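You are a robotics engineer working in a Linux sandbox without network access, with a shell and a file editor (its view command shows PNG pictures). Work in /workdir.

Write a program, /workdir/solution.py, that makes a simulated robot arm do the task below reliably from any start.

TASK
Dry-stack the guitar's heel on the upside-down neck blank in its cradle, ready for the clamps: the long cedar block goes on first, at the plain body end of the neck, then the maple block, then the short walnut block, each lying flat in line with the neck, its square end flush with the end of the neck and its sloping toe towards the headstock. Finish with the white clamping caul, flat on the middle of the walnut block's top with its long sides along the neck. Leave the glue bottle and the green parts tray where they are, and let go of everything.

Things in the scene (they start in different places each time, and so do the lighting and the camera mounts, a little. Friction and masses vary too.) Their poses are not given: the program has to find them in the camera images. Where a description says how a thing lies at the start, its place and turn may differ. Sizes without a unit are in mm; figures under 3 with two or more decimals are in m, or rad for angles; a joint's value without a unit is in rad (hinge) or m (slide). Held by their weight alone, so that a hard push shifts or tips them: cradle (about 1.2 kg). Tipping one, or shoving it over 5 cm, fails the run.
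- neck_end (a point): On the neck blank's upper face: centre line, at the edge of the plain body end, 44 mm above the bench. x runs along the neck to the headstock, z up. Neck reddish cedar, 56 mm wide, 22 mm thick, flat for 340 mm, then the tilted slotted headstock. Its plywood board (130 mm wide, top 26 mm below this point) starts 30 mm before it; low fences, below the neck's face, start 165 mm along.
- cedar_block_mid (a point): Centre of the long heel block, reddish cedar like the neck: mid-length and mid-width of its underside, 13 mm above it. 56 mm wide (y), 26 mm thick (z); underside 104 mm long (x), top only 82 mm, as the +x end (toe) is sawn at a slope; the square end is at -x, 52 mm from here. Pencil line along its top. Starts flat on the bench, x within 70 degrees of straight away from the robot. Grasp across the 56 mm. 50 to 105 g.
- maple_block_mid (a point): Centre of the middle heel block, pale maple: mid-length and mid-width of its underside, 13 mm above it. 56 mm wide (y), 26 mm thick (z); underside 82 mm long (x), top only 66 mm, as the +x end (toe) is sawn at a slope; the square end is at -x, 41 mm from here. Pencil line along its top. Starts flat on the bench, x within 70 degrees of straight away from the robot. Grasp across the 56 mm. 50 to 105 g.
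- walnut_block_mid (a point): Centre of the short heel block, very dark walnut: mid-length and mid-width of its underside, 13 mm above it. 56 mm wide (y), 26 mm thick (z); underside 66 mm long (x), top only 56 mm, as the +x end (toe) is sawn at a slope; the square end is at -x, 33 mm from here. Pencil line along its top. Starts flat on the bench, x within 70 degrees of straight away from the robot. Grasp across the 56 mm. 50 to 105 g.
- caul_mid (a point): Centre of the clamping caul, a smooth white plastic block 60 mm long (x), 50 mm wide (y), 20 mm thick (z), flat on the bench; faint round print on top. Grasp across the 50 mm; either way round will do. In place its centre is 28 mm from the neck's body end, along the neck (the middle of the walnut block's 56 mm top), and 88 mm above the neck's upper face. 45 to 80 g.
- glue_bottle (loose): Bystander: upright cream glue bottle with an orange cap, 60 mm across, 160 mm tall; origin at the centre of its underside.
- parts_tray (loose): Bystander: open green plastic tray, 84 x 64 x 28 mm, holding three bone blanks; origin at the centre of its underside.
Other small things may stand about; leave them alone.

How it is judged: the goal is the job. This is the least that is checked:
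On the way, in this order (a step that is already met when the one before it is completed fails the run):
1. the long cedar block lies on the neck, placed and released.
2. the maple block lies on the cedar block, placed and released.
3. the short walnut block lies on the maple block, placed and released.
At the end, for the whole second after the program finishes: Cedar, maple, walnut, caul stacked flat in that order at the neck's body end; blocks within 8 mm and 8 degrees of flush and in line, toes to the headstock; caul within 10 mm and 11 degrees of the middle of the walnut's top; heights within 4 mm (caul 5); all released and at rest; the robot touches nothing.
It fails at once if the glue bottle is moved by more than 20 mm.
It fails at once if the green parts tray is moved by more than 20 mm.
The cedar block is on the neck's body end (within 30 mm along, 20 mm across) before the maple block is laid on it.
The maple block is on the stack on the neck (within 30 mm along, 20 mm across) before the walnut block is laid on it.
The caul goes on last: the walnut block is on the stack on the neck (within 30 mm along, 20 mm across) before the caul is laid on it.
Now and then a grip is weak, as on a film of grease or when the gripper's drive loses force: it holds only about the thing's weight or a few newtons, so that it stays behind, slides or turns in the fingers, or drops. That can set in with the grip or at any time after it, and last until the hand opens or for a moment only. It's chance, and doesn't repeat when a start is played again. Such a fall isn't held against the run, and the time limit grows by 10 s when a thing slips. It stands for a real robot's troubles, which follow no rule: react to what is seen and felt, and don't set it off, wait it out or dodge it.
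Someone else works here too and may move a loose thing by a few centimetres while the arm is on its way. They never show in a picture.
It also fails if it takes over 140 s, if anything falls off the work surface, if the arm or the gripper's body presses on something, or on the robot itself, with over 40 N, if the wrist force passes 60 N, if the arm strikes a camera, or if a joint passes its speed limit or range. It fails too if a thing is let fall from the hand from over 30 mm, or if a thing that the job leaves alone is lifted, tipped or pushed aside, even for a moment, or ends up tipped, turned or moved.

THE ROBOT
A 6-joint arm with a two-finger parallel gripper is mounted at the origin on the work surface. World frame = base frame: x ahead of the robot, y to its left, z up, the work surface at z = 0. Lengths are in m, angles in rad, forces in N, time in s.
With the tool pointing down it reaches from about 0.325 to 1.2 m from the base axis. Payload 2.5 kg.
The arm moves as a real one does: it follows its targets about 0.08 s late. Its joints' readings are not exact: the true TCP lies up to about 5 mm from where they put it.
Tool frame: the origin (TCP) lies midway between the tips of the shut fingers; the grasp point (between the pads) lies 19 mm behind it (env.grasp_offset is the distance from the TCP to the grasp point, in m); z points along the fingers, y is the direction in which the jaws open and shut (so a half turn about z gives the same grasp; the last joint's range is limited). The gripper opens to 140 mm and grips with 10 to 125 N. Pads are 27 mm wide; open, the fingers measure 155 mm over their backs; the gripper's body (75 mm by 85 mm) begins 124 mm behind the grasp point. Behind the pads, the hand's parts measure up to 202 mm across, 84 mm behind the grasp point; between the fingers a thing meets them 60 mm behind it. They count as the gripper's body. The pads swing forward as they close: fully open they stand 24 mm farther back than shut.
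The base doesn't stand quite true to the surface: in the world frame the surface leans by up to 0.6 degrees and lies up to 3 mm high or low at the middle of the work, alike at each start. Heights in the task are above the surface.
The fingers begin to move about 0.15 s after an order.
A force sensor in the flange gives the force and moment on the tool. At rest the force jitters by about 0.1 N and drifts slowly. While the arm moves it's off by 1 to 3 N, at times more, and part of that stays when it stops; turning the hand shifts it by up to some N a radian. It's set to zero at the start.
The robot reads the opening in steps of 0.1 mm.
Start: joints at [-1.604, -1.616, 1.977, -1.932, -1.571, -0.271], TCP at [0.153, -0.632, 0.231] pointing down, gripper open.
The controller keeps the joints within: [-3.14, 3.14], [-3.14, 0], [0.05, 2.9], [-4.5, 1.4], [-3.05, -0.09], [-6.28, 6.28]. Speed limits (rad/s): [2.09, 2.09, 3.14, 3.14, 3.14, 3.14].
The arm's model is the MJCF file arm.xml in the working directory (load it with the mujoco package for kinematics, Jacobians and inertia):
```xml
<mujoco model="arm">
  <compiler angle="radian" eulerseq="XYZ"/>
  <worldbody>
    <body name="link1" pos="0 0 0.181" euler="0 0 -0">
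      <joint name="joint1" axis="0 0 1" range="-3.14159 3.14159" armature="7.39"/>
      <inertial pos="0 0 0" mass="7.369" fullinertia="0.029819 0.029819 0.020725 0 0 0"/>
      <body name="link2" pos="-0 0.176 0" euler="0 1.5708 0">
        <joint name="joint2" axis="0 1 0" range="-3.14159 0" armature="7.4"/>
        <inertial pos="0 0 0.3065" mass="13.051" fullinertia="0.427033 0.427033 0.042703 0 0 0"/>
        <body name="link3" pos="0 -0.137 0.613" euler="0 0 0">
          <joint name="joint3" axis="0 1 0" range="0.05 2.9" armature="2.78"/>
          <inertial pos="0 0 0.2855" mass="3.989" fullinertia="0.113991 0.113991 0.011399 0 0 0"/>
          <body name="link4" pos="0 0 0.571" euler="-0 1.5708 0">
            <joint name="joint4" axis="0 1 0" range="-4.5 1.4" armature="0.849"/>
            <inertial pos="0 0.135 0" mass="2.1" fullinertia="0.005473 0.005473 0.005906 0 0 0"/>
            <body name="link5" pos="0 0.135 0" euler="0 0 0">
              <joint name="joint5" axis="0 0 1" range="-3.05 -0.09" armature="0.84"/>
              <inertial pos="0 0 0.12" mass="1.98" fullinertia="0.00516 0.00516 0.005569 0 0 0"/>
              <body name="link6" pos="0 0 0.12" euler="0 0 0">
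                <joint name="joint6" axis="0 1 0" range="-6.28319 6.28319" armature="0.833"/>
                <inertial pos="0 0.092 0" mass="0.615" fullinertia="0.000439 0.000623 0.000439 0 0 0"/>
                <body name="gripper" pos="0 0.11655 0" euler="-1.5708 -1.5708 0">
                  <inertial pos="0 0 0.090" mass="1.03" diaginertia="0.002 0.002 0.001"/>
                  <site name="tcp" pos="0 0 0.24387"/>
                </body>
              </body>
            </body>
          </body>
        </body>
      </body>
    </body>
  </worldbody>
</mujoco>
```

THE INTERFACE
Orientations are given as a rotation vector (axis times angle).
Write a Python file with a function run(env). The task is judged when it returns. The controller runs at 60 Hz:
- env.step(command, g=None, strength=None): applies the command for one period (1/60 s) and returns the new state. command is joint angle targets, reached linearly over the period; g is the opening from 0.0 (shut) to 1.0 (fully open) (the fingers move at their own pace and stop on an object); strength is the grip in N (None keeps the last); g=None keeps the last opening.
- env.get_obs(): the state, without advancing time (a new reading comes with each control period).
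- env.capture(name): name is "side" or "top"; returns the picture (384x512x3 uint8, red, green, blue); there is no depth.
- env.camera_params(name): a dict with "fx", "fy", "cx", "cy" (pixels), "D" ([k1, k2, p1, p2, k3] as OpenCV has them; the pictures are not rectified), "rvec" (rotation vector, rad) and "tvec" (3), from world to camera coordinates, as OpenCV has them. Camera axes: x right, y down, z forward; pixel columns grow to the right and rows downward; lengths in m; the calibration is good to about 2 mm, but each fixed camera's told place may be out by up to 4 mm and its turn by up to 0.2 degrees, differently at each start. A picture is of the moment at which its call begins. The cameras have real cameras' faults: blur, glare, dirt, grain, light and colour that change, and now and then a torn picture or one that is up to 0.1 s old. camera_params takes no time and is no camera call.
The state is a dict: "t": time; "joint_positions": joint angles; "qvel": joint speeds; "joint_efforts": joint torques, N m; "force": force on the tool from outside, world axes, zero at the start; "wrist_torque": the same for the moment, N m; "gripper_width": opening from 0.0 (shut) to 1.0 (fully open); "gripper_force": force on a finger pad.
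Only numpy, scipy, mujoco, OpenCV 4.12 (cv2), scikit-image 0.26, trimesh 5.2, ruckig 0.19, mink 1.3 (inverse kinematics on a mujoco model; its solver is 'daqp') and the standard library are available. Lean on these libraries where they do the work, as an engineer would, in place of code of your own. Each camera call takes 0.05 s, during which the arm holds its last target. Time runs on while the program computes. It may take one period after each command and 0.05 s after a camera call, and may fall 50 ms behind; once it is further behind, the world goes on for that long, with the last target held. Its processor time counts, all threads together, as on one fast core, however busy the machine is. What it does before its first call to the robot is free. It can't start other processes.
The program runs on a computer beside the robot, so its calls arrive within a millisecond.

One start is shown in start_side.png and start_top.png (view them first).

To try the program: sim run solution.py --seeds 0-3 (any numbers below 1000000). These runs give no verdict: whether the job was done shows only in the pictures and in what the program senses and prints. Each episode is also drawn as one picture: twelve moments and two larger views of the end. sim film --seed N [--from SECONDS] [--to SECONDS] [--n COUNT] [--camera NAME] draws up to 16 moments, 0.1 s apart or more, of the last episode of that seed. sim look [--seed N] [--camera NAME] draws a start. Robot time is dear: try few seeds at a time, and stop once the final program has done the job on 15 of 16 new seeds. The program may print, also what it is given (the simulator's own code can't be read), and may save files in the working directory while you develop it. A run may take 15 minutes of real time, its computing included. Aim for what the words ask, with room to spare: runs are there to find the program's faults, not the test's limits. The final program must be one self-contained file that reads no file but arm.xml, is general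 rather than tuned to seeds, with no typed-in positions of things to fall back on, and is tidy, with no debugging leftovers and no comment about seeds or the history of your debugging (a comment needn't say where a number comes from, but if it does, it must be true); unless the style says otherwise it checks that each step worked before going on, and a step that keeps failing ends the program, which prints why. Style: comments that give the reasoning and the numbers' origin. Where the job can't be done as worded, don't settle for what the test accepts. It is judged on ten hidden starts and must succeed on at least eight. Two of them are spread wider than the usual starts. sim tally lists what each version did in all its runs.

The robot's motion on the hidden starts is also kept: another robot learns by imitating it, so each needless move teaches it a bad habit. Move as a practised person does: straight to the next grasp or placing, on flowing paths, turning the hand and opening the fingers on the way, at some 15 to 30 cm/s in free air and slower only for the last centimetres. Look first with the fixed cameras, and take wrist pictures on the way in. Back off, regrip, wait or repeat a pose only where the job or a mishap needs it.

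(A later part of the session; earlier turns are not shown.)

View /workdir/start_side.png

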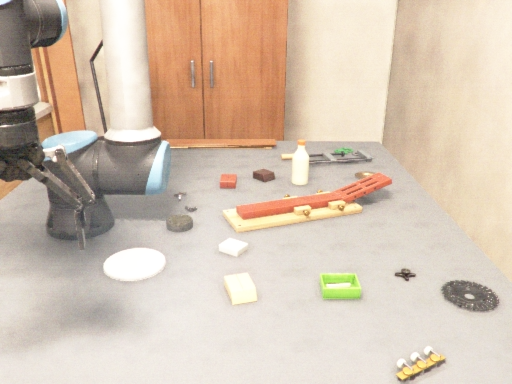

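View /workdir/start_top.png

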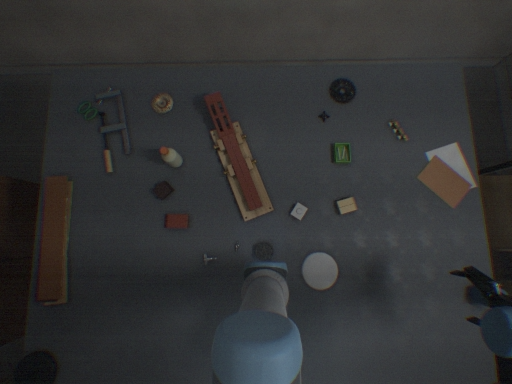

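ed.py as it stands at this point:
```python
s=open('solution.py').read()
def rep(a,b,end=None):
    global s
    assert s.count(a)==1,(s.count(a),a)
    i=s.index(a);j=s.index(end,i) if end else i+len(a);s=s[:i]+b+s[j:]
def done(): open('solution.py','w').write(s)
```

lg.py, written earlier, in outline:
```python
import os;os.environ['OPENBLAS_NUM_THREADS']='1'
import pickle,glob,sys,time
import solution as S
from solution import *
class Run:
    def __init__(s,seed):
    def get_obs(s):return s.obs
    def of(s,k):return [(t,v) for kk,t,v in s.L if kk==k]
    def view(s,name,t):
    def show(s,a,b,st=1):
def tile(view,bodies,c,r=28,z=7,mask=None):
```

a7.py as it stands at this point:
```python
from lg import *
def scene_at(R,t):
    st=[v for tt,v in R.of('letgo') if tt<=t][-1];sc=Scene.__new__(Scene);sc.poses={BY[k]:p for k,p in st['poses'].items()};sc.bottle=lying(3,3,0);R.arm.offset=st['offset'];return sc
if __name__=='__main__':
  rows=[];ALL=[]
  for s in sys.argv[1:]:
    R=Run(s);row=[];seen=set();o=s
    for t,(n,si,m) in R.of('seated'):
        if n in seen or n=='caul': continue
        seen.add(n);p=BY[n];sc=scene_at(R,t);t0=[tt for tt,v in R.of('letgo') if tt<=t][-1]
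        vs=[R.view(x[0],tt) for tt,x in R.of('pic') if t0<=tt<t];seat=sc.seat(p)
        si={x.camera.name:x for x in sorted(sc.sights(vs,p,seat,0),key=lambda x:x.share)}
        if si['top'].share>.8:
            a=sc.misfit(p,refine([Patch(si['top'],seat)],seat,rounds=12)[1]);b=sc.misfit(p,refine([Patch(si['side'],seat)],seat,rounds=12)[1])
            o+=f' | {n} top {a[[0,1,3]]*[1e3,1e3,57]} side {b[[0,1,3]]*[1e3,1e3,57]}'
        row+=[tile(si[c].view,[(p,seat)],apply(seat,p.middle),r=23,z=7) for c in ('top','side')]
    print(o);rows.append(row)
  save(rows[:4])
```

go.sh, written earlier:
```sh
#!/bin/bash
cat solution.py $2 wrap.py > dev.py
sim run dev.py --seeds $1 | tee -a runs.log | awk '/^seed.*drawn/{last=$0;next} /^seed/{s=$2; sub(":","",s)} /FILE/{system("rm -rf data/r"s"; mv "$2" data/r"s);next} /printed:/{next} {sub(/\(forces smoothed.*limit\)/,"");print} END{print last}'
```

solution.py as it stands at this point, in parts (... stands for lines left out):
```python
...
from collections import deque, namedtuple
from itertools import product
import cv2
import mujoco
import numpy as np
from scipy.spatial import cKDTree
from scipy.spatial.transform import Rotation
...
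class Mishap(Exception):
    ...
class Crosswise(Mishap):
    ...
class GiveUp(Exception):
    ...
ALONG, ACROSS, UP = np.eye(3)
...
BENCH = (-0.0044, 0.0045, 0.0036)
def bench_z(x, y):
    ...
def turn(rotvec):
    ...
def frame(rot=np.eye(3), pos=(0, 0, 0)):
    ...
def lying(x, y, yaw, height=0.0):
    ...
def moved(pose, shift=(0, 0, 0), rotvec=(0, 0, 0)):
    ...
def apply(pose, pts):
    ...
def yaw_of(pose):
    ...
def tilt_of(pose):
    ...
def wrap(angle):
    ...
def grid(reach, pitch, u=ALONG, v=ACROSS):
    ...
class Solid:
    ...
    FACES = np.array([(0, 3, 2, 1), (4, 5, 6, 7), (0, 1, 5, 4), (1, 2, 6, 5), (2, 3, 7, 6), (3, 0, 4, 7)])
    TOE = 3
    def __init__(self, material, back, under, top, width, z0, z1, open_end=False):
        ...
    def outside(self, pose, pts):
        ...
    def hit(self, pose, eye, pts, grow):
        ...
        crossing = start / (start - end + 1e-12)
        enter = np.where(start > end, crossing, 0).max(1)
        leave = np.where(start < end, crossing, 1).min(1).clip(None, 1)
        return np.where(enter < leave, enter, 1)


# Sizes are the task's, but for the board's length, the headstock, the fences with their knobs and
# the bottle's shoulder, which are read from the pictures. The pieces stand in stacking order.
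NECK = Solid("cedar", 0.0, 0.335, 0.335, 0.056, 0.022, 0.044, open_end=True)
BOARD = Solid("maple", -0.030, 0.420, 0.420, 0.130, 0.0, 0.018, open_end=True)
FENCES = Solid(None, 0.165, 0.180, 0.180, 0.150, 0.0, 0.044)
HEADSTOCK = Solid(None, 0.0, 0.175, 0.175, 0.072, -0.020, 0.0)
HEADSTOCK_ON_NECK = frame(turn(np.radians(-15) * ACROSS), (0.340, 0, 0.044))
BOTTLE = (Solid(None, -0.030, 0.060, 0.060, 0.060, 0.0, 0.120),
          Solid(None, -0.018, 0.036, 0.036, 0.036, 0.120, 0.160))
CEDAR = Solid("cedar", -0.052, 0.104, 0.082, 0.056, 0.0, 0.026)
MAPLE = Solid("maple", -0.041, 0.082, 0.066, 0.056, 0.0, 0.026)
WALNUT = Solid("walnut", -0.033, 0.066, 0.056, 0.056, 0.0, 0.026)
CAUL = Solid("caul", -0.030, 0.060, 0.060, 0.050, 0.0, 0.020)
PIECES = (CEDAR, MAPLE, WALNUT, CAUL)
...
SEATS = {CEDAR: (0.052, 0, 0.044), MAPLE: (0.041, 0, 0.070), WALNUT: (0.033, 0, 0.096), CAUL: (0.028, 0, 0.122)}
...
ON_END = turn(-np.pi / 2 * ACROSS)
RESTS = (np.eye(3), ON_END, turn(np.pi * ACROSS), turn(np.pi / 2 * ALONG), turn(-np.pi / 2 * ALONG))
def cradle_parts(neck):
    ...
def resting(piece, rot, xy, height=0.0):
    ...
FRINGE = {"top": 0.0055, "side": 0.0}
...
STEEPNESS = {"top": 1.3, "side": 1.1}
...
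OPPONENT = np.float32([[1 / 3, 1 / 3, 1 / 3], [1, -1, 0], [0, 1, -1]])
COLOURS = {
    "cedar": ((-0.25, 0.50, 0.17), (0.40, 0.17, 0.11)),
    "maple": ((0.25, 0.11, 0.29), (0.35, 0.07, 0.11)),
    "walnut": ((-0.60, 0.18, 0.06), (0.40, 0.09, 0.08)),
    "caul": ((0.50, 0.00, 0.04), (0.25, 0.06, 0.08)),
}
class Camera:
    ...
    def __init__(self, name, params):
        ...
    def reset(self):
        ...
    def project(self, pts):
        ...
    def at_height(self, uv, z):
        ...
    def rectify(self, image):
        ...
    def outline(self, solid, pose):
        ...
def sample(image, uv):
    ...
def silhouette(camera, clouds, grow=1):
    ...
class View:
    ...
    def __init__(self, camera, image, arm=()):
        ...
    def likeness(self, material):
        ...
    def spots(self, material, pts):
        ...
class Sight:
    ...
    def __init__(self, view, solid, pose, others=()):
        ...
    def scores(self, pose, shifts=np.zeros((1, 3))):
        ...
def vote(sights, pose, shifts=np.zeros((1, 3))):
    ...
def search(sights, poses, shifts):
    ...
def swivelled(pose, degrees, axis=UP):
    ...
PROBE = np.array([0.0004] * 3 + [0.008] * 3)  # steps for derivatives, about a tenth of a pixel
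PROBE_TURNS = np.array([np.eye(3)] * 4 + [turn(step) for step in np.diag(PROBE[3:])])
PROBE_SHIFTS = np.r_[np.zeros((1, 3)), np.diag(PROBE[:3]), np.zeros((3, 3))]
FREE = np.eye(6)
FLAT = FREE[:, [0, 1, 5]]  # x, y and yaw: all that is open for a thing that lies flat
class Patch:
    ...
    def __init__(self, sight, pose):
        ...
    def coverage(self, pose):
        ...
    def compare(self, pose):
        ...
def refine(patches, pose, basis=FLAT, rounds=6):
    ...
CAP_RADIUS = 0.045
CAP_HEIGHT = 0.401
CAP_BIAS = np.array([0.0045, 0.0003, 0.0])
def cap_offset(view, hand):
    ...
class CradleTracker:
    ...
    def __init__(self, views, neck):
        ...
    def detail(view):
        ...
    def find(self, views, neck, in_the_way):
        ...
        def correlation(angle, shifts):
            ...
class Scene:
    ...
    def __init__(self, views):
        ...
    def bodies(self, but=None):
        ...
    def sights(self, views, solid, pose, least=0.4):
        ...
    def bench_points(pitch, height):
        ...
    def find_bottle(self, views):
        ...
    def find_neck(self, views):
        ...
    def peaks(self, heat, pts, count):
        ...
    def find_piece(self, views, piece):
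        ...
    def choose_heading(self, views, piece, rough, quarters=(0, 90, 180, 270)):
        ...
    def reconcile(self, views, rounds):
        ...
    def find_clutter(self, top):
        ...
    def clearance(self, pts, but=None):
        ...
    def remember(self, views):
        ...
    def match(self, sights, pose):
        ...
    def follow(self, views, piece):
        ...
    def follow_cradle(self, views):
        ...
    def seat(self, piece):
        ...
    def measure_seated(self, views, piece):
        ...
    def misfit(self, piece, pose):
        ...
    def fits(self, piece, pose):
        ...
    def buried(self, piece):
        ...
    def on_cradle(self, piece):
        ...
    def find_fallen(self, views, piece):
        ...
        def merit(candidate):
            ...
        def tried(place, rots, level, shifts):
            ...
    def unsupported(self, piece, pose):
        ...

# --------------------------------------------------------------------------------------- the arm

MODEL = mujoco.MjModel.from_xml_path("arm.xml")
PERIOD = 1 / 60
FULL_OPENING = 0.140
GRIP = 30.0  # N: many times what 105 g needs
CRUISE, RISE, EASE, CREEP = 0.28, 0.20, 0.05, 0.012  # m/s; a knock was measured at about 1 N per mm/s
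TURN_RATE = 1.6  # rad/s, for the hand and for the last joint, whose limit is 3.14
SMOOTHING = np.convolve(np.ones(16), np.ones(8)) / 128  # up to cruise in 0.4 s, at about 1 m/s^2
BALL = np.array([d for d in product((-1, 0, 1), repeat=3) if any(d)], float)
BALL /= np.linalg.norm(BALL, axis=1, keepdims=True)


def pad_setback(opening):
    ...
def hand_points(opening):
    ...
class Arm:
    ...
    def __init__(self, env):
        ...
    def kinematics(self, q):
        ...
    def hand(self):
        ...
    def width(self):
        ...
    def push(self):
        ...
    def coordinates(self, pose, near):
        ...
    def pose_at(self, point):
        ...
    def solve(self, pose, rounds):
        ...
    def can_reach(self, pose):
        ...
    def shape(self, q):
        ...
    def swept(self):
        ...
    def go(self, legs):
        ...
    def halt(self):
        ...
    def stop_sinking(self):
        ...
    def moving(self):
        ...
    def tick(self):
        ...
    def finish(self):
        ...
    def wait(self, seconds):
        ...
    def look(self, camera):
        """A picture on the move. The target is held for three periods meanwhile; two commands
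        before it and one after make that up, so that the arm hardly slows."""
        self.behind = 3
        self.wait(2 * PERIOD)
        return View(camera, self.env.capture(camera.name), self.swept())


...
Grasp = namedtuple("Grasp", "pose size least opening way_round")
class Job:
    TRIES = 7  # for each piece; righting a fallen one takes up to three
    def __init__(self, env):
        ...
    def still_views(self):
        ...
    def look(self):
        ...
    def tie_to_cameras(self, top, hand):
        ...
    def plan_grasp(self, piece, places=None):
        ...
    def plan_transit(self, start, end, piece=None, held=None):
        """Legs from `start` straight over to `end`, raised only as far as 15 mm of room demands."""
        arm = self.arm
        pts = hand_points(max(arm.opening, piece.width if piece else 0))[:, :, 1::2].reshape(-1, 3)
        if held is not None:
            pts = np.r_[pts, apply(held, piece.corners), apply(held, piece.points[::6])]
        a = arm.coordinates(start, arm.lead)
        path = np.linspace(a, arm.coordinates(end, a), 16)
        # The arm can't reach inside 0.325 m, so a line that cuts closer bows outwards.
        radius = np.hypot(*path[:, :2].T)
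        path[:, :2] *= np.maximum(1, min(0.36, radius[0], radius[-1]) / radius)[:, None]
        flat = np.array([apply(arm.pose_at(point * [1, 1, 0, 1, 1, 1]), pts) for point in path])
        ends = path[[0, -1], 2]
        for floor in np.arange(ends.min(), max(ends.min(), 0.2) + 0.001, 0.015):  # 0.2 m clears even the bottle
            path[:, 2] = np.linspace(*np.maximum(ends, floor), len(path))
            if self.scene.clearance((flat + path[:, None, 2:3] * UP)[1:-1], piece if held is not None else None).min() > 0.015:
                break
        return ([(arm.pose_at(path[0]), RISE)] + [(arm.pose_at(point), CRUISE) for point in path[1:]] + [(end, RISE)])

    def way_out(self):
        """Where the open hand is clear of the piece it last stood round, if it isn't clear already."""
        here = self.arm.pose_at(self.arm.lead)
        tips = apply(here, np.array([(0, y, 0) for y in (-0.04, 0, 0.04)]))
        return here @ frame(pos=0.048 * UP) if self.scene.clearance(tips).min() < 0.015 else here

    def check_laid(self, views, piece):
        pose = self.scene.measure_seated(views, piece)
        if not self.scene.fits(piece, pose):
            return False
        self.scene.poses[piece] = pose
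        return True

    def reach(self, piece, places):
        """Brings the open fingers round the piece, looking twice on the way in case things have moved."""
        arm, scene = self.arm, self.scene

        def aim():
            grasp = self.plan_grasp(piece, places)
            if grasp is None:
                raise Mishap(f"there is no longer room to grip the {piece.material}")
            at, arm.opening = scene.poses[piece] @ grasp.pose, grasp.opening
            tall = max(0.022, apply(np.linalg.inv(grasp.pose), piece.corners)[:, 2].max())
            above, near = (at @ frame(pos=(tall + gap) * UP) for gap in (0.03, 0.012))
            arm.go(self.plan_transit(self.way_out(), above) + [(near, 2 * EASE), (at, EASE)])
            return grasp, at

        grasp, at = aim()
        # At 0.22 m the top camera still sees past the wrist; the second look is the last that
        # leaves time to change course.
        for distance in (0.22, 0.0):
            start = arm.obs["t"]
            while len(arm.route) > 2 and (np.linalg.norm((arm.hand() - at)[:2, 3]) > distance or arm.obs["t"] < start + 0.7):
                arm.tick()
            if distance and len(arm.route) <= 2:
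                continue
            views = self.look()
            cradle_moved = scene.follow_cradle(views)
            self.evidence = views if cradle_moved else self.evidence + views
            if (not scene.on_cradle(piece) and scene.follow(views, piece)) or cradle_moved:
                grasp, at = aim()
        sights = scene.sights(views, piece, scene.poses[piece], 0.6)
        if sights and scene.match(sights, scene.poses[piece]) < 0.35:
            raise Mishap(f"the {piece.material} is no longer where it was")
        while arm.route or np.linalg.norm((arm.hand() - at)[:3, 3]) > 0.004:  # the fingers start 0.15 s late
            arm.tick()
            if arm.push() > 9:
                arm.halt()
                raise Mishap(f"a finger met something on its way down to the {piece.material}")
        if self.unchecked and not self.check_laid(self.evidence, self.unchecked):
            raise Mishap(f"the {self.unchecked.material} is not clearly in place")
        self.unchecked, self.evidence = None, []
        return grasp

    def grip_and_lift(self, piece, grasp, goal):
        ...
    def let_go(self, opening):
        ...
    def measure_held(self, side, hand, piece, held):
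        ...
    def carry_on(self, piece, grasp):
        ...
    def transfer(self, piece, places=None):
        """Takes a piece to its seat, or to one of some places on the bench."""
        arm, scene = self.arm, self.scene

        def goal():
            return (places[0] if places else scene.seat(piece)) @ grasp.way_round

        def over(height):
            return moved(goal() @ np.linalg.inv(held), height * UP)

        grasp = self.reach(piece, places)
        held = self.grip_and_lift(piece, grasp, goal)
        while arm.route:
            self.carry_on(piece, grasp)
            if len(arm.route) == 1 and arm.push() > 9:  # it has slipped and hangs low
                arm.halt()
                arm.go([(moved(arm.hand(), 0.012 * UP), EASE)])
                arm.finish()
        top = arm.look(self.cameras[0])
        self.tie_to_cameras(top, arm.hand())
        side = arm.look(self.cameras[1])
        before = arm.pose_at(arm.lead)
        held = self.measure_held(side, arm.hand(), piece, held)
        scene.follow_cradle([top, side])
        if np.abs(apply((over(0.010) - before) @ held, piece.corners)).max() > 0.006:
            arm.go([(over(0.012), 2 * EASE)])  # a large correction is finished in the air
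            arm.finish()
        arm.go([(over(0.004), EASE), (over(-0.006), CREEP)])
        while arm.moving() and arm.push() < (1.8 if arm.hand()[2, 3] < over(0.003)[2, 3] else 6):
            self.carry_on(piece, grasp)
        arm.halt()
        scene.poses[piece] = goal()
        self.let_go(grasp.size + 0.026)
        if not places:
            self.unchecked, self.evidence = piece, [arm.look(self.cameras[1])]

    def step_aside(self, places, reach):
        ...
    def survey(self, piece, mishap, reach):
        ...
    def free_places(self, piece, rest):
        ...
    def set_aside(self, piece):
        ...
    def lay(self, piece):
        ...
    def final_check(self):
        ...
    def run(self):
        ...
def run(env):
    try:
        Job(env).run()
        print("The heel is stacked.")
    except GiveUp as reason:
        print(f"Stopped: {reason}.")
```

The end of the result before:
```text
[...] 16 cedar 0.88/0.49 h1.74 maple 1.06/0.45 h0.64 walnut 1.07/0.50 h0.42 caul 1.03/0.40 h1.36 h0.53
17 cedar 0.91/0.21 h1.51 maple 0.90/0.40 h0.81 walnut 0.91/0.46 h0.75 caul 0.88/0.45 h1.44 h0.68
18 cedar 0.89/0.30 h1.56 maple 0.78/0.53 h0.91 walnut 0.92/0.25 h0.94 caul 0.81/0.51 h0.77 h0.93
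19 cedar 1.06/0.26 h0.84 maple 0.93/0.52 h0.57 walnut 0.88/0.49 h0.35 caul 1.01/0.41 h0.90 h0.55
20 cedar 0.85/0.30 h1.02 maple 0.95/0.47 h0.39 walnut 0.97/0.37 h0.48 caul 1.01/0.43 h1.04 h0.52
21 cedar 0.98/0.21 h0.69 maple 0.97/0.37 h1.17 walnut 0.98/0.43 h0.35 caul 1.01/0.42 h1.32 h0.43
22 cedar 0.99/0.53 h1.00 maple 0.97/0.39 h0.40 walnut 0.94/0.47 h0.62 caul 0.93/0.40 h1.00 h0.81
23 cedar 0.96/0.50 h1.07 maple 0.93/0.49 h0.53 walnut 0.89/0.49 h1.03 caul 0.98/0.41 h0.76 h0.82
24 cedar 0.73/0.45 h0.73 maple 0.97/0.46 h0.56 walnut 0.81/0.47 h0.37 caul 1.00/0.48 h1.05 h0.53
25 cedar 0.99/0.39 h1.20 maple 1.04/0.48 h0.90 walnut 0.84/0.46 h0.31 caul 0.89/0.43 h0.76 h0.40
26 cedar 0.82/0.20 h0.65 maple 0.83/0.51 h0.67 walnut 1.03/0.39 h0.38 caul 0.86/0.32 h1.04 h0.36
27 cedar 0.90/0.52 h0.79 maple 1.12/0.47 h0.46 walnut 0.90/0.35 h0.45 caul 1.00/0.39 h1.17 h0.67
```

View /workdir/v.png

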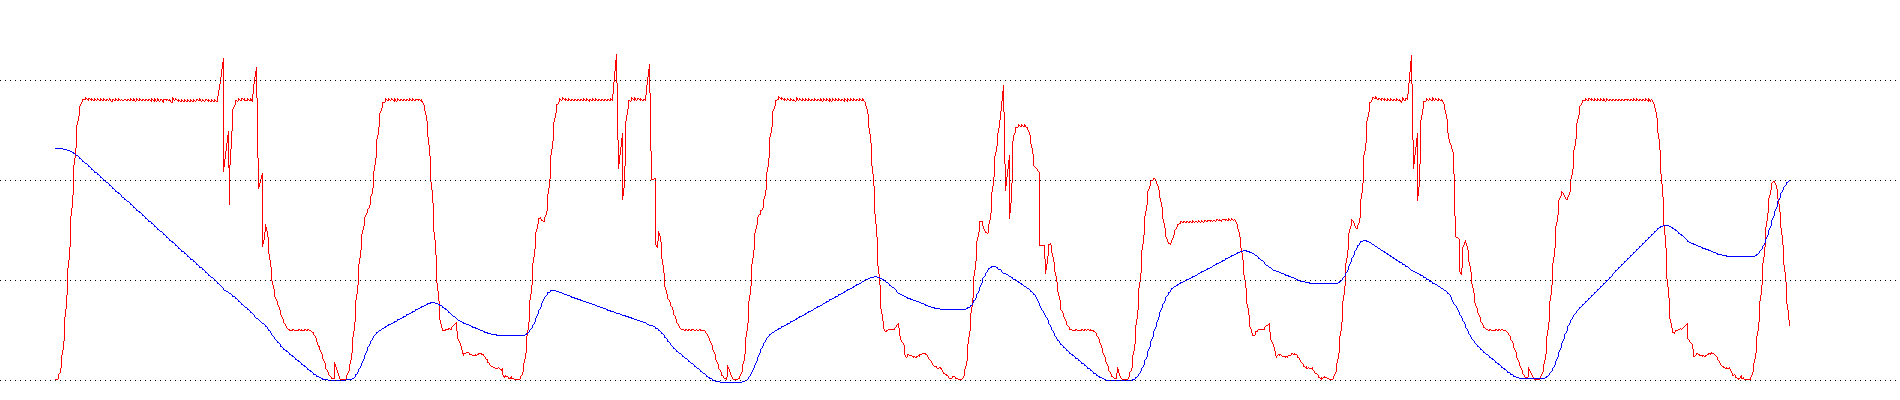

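```bash
cd /workdir; python - <<'E'
from ed import *
rep("self.behind = 3\n","self.behind += 3\n")
rep("so that the arm hardly slows","so that the arm only slows for a moment")
rep("which are read from the pictures","which are estimated from pictures")
rep("""            if self.scene.clearance((flat + path[:, None, 2:3] * UP)[1:-1], piece if held is not None else None).min() > 0.015:
""","""            if self.scene.clearance((flat + path[:, None, 2:3] * UP)[1:-1], piece).min() > 0.015:
""")
rep("        return ([(arm.pose_at(path[0]), RISE)] +","        return [(arm.pose_at(path[0]), RISE), *((arm.pose_at(point), CRUISE) for point in path[1:]), (end, RISE)]\n\n","    def way_out")
rep("        # At 0.22 m the top camera",'''        # The first look comes 0.22 m short of the piece, where the top camera still sees past the wrist,
        # but not before the hand is off the stack. The second, as only the two descending legs
        # remain, is the last that leaves time to change course.
        off_stack = arm.obs["t"] + 0.7
        for distance in (0.22, 0.0):
            while len(arm.route) > 2 and (arm.obs["t"] < off_stack or np.hypot(*(arm.hand() - at)[:2, 3]) > distance):
''',"                arm.tick()\n            if distance")
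rep('''    def check_laid(self, views, piece):
''','''    def check_laid(self, views, piece):
        """Whether the piece is seen at its seat; if so, its measured pose is kept."""
''')
rep("""            if arm.push() > 9:
""","""            if arm.push() > BUMP:
""")
rep("arm.push() > 9:  # it has","arm.push() > BUMP:  # it has")
rep("""        arm.go([(over(0.004), EASE), (over(-0.006), CREEP)])
        while arm.moving() and arm.push() < (1.8 if arm.hand()[2, 3] < over(0.003)[2, 3] else 6):""","""        # Heights are known to a millimetre or two; the rest is felt.
        arm.go([(over(0.004), EASE), (over(-0.006), CREEP)])
        while arm.moving() and arm.push() < (TOUCH if arm.hand()[2, 3] < over(0.003)[2, 3] else BUMP):""")
rep("CRUISE, RISE,","""BUMP = 8.0  # N: above what the sensor shows for the arm's own motion
TOUCH = 1.8  # N: clear of the noise at a creep, yet under the 3 N at which a weakly held piece slid
CRUISE, RISE,""")
rep("        top = arm.look(self.cameras[0])\n","        # The hand is now sinking straight down, some 2 cm above the goal: time for the last corrections.\n        top = arm.look(self.cameras[0])\n")
rep("""        Job(env).run()
        print("The heel is stacked.")
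    except GiveUp as reason:
        print(f"Stopped: {reason}.")
""","""        job = Job(env)
        job.run()
    except GiveUp as reason:
        print(f"Stopped: {reason}.")
        return
    along, across, _, turned = np.abs([job.scene.misfit(p, job.scene.poses[p]) for p in PIECES]).max(0)
    print(f"The heel is stacked. Largest errors seen: {1000 * along:.1f} mm along the neck, "
          f"{1000 * across:.1f} mm across, {np.degrees(turned):.1f} degrees.")
""")
done()
from lg import *
R=Run(15);print(R.arm.solve(lying(.325,0,0),30).round(3).tolist())
E
awk 'length>120' solution.py; md5sum solution.py; sim run solution.py --seeds 1000-1007 | sed 's/(forces smoothed.*limit)//' | grep -v printed:
```

```text
[-0.572, -2.055, 2.752, -2.269, -1.565, -0.572]
56541bf06b3eac7273ef42bbf86eec74  solution.py
seed 1000: ran (31.23 s, 0.67 s of it while the program computed)
  peaks : {'wrist_N': 8.8, 'joint_speed': 0.55}; upsets: ['cradle was moved 30 mm at 3.1 s']
    The cradle has been moved; following it.
    The grip on the cedar is weak; gripping again.
    The grip on the maple is weak; gripping again.
    The heel is stacked. Largest errors seen: 1.1 mm along the neck, 1.1 mm across, 0.6 degrees.
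seed 1001: ran (30.21 s, 0.76 s of it while the program computed)
  peaks : {'wrist_N': 9.23, 'joint_speed': 0.52}; upsets: ['cradle was moved 31 mm at 3.4 s']
    The cradle has been moved; following it.
    The heel is stacked. Largest errors seen: 1.0 mm along the neck, 2.2 mm across, 2.1 degrees.
seed 1002: ran (27.78 s, 0.6 s of it while the program computed)
  peaks : {'wrist_N': 9.14, 'joint_speed': 0.73}
    The heel is stacked. Largest errors seen: 0.7 mm along the neck, 1.1 mm across, 0.8 degrees.
seed 1003: ran (29.9 s, 0.57 s of it while the program computed)
  peaks : {'wrist_N': 12.58, 'joint_speed': 0.43}; upsets: ['cradle was moved 34 mm at 2.9 s']
    The cradle has been moved; following it.
    The grip on the caul is weak; gripping again.
    The heel is stacked. Largest errors seen: 0.8 mm along the neck, 4.2 mm across, 2.1 degrees.
seed 1004: ran (28.08 s, 0.57 s of it while the program computed)
  peaks : {'wrist_N': 14.2, 'joint_speed': 0.36}; upsets: ['cradle was moved 32 mm at 5.1 s']
    The cradle has been moved; following it.
    The heel is stacked. Largest errors seen: 1.3 mm along the neck, 2.1 mm across, 0.8 degrees.
seed 1005: ran (30.52 s, 0.59 s of it while the program computed)
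  peaks : {'wrist_N': 10.43, 'joint_speed': 0.49}
    The heel is stacked. Largest errors seen: 0.7 mm along the neck, 4.5 mm across, 1.6 degrees.
seed 1006: ran (33.31 s, 0.59 s of it while the program computed)
  peaks : {'wrist_N': 9.2, 'joint_speed': 0.51}; upsets: ['cradle was moved 27 mm at 3.2 s']
    The cradle has been moved; following it.
    The grip on the maple is weak; gripping again.
    The grip on the caul is weak; gripping again.
    The heel is stacked. Largest errors seen: 1.2 mm along the neck, 2.7 mm across, 2.5 degrees.
seed 1007: ran (40.4 s, 0.63 s of it while the program computed)
  peaks : {'wrist_N': 10.09, 'joint_speed': 0.52}; upsets: ['cradle was moved 19 mm at 2.9 s']
    The cradle has been moved; following it.
    At 23.6 s: the walnut is not clearly in place.
    The heel is stacked. Largest errors seen: 1.0 mm along the neck, 3.0 mm across, 0.9 degrees.
seed 1000 drawn, picture: /workdir/pics/film_78_1000.png
seed 1001 drawn, picture: /workdir/pics/film_78_1001.png
seed 1002 drawn, picture: /workdir/pics/film_78_1002.png
seed 1003 drawn, picture: /workdir/pics/film_78_1003.png
seed 1004 drawn, picture: /workdir/pics/film_78_1004.png
seed 1005 drawn, picture: /workdir/pics/film_78_1005.png
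seed 1006 drawn, picture: /workdir/pics/film_78_1006.png
seed 1007 drawn, picture: /workdir/pics/film_78_1007.png
8 run
```

```bash
cd /workdir; for s in 1003 1005 1007; do ./go.sh $s | grep -E 'seed.*ran|held|st m|At'; done; python a7.py 1003 1005 1007 24
```

View /workdir/v.png

```text
seed 1003: ran (29.63 s, 0.73 s of it while the program computed)
      8.3 held cedar [-0.2  0. ] rot 0 m 0.70 off [1.4 3.4] tilt 0 F 31
     11.5    seated cedar st m 0.76 [ 0.4 -0.  -2.1]
     13.7 held maple [-2.9  0. ] rot 0 m 0.65 off [1.1 3.2] tilt 0 F 30
     17.1    seated maple st m 0.99 [-0.1 -2.5 -0.3]
     19.4 held walnut [-0.9  0. ] rot 0 m 0.92 off [0.9 3.3] tilt 0 F 30
     23.4    seated walnut st m 1.04 [ 0.  -4.1  0.7]
     26.4 held caul [0.1 0. ] rot 0 m 0.63 off [1.1 3.5] tilt 0 F 30
seed 1005: ran (30.58 s, 0.63 s of it while the program computed)
      7.2 held cedar [-0.3  0. ] rot 0 m 0.77 off [ 3.9 -0.1] tilt 0 F 31
     11.2    seated cedar st m 0.91 [-0.3  4.6 -1.5]
     14.2 held maple [0.7 0. ] rot 0 m 0.64 off [ 3.4 -0.2] tilt 0 F 30
     18.1    seated maple st m 0.90 [-0.5 -1.4 -0.4]
     21.2 held walnut [-1.4  0. ] rot 0 m 0.85 off [3.5 0.3] tilt 0 F 30
     24.7    seated walnut st m 0.89 [-0.9  2.9 -1.4]
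     27.3 held caul [-1.8  0. ] rot 0 m 0.66 off [ 3.6 -0.2] tilt 0 F 30
seed 1007: ran (40.67 s, 0.82 s of it while the program computed)
      7.2 held cedar [-3.2  0. ] rot 0 m 0.67 off [2.2 1.3] tilt 0 F 30
     10.7    seated cedar st m 0.81 [-0.3 -3.   1.4]
     13.1 held maple [1.1 0. ] rot 0 m 0.67 off [2.1 1.3] tilt 0 F 30
     16.9    seated maple st m 0.95 [ 0.7 -3.   0.5]
     19.7 held walnut [4.7 0. ] rot 0 m 0.51 off [1.7 1.5] tilt 0 F 30
     23.7    seated walnut st m 1.32 [ 1.  -5.5 -0.7]
    At 23.7 s: the walnut is not clearly in place.
     25.6    seated walnut st m 1.20 [ 1.1 -5.5 -0.7]
     30.2 held walnut [1.4 0. ] rot 0 m 0.82 off [ 0.1 -4.2] tilt 0 F 31
     34.2    seated walnut st m 1.31 [-0.   0.6  0.5]
     37.4 held caul [4.7 0. ] rot 0 m 0.69 off [-0.2 -4.3] tilt 0 F 30
1003 | cedar top [ 0.5 -0.  -2.1] side [-0.3 -2.8  0.1] | maple top [-0.6 -2.5 -0.3] side [-0.8 -2.9 -0.8] | walnut top [-2.6 -4.3  0.3] side [-0.4 -1.4  0.1]
1005 | cedar top [ 1.5  4.5 -1.6] side [-0.   1.1 -0.1] | maple top [ 1.2 -1.4 -0.4] side [-0.  -2.3 -3.5] | walnut top [-0.4  2.9 -1.4] side [ 0.4  3.6 -1.4]
1007 | cedar top [-1.4 -3.1  1.3] side [ 1.2 -4.8 -0.9] | maple top [-0.1 -3.   0.4] side [ 1.8 -4.3 -0.5] | walnut top [ 1.3 -5.5 -0.6] side [ 1.4 -2.1  0.5]
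24 | cedar top [ 0.2 -2.5  2.2] side [ 0.1 -4.5 -0.2] | maple top [-0.2 -2.1  0.4] side [ 0.3 -4.  -0.5] | walnut top [-1.2  1.5 -3.6] side [-0.3 -2.4 -0.5]
```

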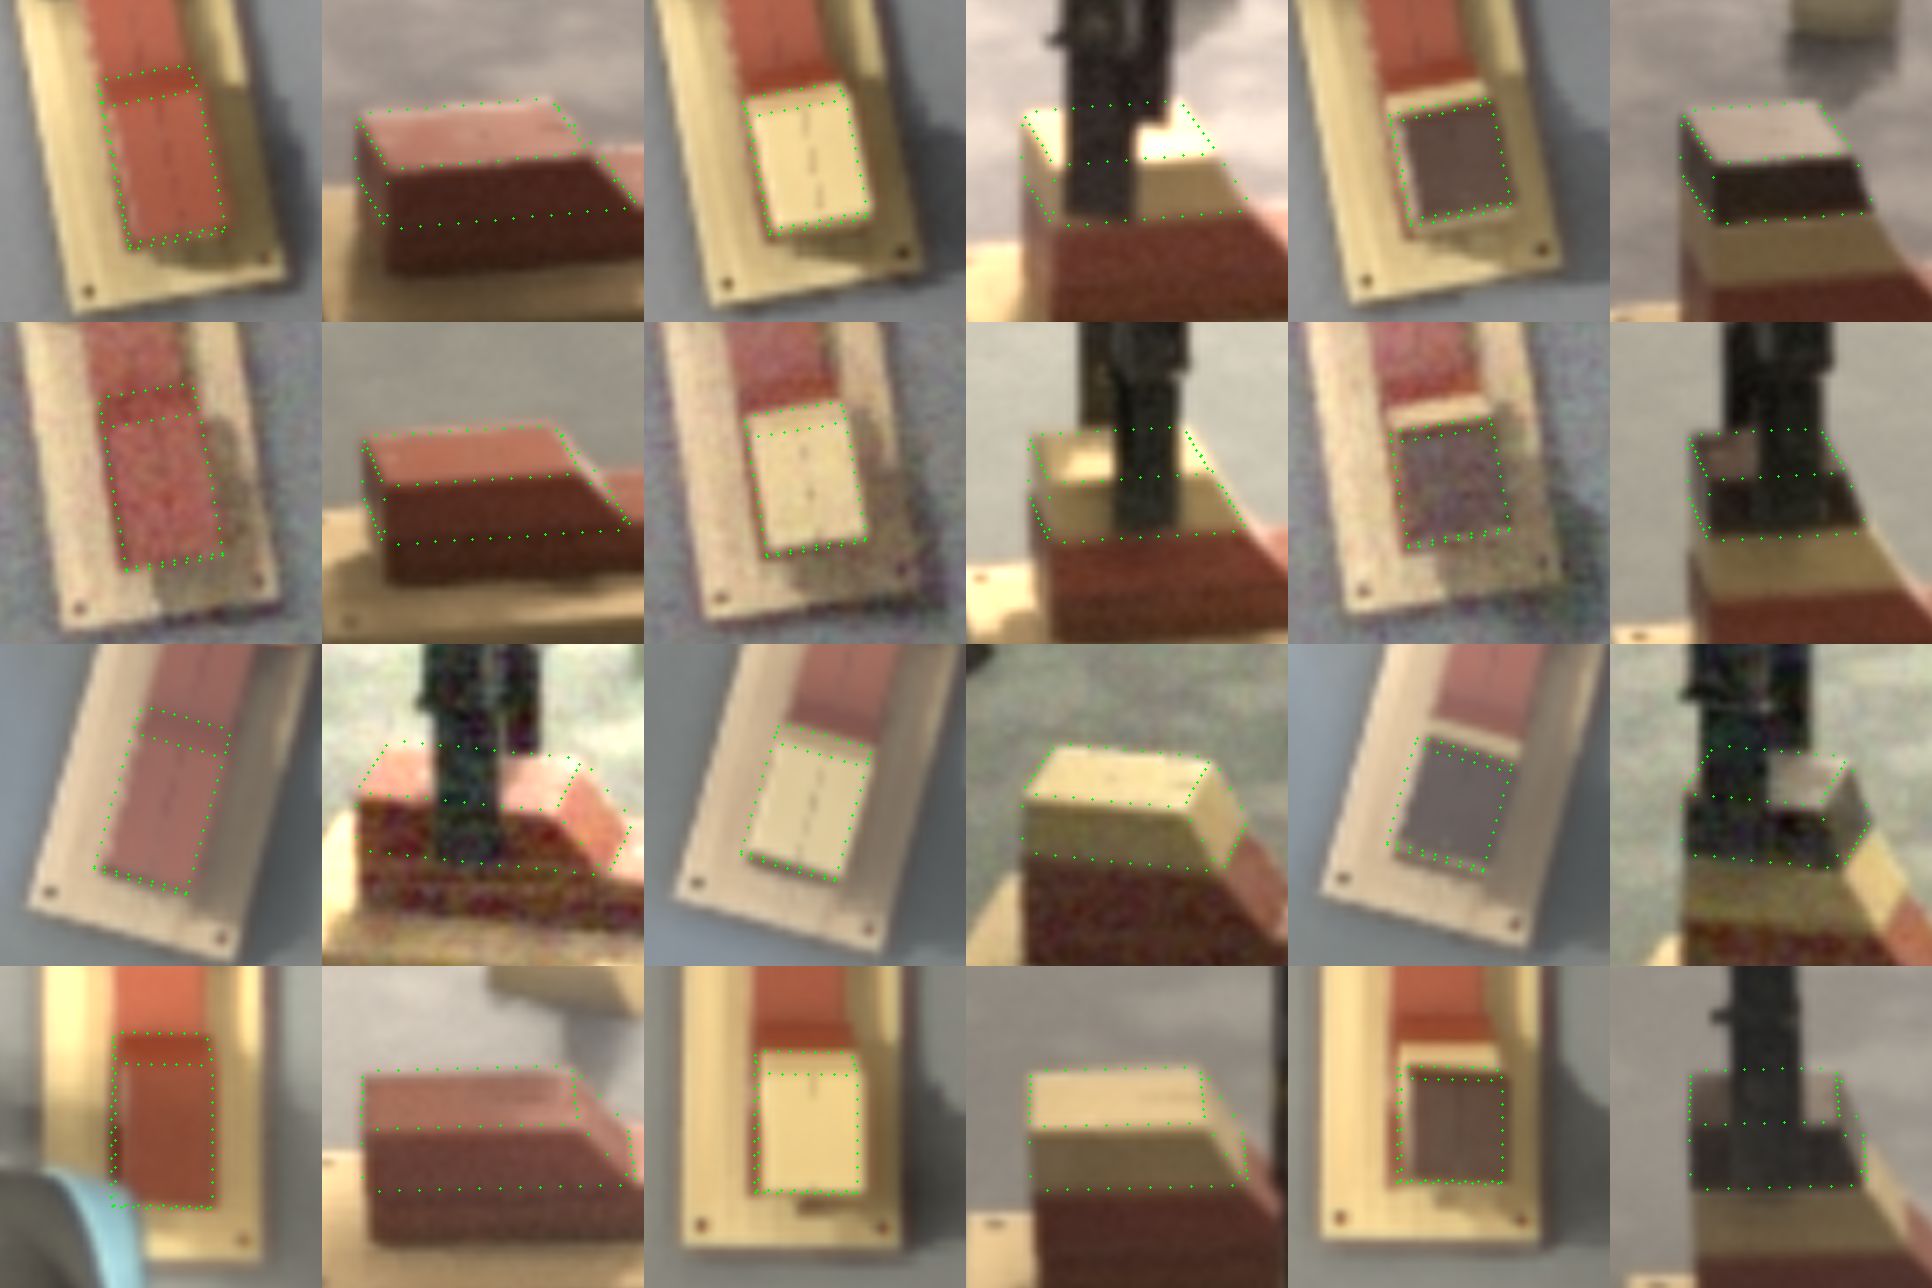

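```bash
cd /workdir; cat > a10.py <<'E'
from a7 import *
def prof(v,p,pose,r):
    x,y=np.meshgrid(np.arange(p.corners[0,0]+.008,p.corners[5,0]-.008,.002),np.arange(-r,r+1e-6,.0005))
    return y[:,0],sample(v.rgb,v.camera.project(apply(pose,np.stack([x,y,0*x+p.height],-1)))).mean(1)
A=[]
for s in [9,10,12,13,14,15,16,17,18,19,20,21,22,23,25,26,27,28,29,30,1003,1005,1007]:
    R=Run(s);seen=set();row=np.full((3,4),np.nan)
    for t,(n,si,m) in R.of('seated'):
        if n in seen or n=='caul' or 't' not in si: continue
        seen.add(n);p=BY[n];sc=scene_at(R,t);t0=[tt for tt,v in R.of('letgo') if tt<=t][-1]
        vs=[R.view('top',tt) for tt,x in R.of('pic') if t0<=tt<t and x[0]=='top'];seat=sc.seat(p)
        si=sorted(sc.sights(vs,p,seat,0),key=lambda x:x.share)[-1];v=si.view
        y,c=prof(v,p,seat,.018);l=np.log(c.sum(1));ridge=(l[:-28]+l[28:])/2-l[14:-14]
        y2,c=prof(v,p,seat,.04);g=np.linalg.norm(c[8:]-c[:-8],axis=1);y2=y2[4:-4];w=lambda m:np.average(y2[m],weights=g[m]**6)
        row[PIECES.index(p)]=m[1]*1e3,y[14+ridge.argmax()]*1e3,ridge.max()*100,(w(y2>.018)+w(y2<-.018))*500
    print(s,'fit',row[:,0],'pencil',row[:,1],row[:,2],'edges',row[:,3],'slant %.2f'%((v.camera.eye-seat[:3,3])@seat[:3,1]/1.1));A.append(row)
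A=np.array(A);np.set_printoptions(precision=2);print(np.nanmean(A,0),np.nanstd(A,0),np.nanstd(A-A[:,1:2,:1],0),sep='\n')
E
python a10.py
```

```text
9 fit [-4.2 -3.3 -2.6] pencil [-3.  -3.5 -5.5] [2.4 3.7 5.1] edges [ 1.2 -1.3 -3.2] slant 0.14
10 fit [-0.4  1.4  0.4] pencil [0.  0.5 0.5] [3.9 4.3 3.3] edges [0.3 0.6 0.2] slant -0.08
12 fit [nan 4.4 3.4] pencil [nan 2.5 2.5] [nan 5.2 1.3] edges [nan 0.3 2.8] slant -0.15
13 fit [-1.1 -1.  -1.2] pencil [-2.  -2.  -3.5] [3.  7.3 2.2] edges [-0.6 -1.6 -2.7] slant 0.00
14 fit [ 0.1 -0.3  3.6] pencil [ 0.  -0.5 -0.5] [5.4 4.6 3.6] edges [-0.5 -1.   2.8] slant 0.04
15 fit [0.  0.6 3.9] pencil [0.5 0.  0.5] [4.5 3.3 4.3] edges [ 1.1 -0.5 -0.3] slant -0.12
16 fit [-0.   0.5  2.7] pencil [ -1.   -0.5 -11. ] [4.2 6.4 2.6] edges [-1.8 -1.6  0.7] slant 0.01
17 fit [ 1.1 -1.7  0.5] pencil [-2.5 -2.  -2. ] [3.3 4.6 2.3] edges [-0.6 -2.  -0.2] slant 0.05
18 fit [ 0.1 -0.9 -0.2] pencil [0.5 1.  0.5] [3.4 4.7 2.4] edges [-0.8  0.7 -0.8] slant -0.06
19 fit [ 2.3 -0.9  2.4] pencil [1.5 0.5 2.5] [4.3 7.1 1.7] edges [ 1.5 -0.3  2.7] slant -0.10
20 fit [-0.6 -2.2 -1.3] pencil [-2. 11. -2.] [3.4 0.4 2.7] edges [ 0.4 -1.9  1.1] slant 0.05
21 fit [ 0.3 -0.3 -0.4] pencil [1. 0. 0.] [4.8 6.7 4.2] edges [1.5 0.4 0.5] slant -0.05
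22 fit [ 1.8 -0.9  0.6] pencil [-1.5 -1.5 -1.5] [6.4 6.1 4.3] edges [ 0.9 -1.4 -0.9] slant 0.02
23 fit [ nan -1.8  nan] pencil [nan 0.5 nan] [nan 6.7 nan] edges [ nan -0.9  nan] slant -0.14
25 fit [-1.9 -2.3 -2. ] pencil [-3. -3. -3.] [3.2 4.2 1.5] edges [-2.7 -2.2  0.6] slant 0.12
26 fit [ 0.6  nan -1. ] pencil [-1.5  nan -1.5] [3.6 nan 2.5] edges [0.9 nan 0.5] slant 0.06
27 fit [ 3.4 -1.9  nan] pencil [-3.5 -2.   nan] [4.  5.2 nan] edges [ 0.1 -1.3  nan] slant 0.06
28 fit [-1.8 -1.9 -1.6] pencil [1.5 1.  1.5] [2.8 4.  3. ] edges [-3.6 -1.7 -0.3] slant -0.21
29 fit [-1.3 -1.9 -2.7] pencil [-2.5 -3.  -2.5] [6.6 4.8 2.3] edges [-0.8 -0.2 -2.5] slant -0.01
30 fit [ nan -2.3  0.3] pencil [nan -1. -1.] [nan 4.3 3.1] edges [ nan -1.7  1.5] slant 0.03
1003 fit [-0.  -2.5 -4.1] pencil [-3.5 -3.  11. ] [4.3 7.  2.7] edges [ 1.  -2.  -4.3] slant 0.09
1005 fit [ 4.6 -1.4  2.9] pencil [-2.5 -1.5 -3. ] [5.7 5.2 3.1] edges [ 2.6 -1.1  0.4] slant 0.02
1007 fit [-3.  -3.  -5.5] pencil [-4. -4. 11.] [2.4 6.  2.5] edges [-3.1 -3.3 -5.1] slant -0.01
[[-0.01 -1.37  4.08 -0.15]
 [-1.07 -0.48  5.08 -1.1 ]
 [-0.08 -0.33  2.89 -0.3 ]]
[[1.99 1.72 1.17 1.6 ]
 [1.66 3.   1.55 1.  ]
 [2.53 4.66 0.94 2.14]]
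[[2.   1.34 1.37 1.82]
 [0.   3.01 2.16 1.3 ]
 [1.86 5.24 2.11 1.92]]
```

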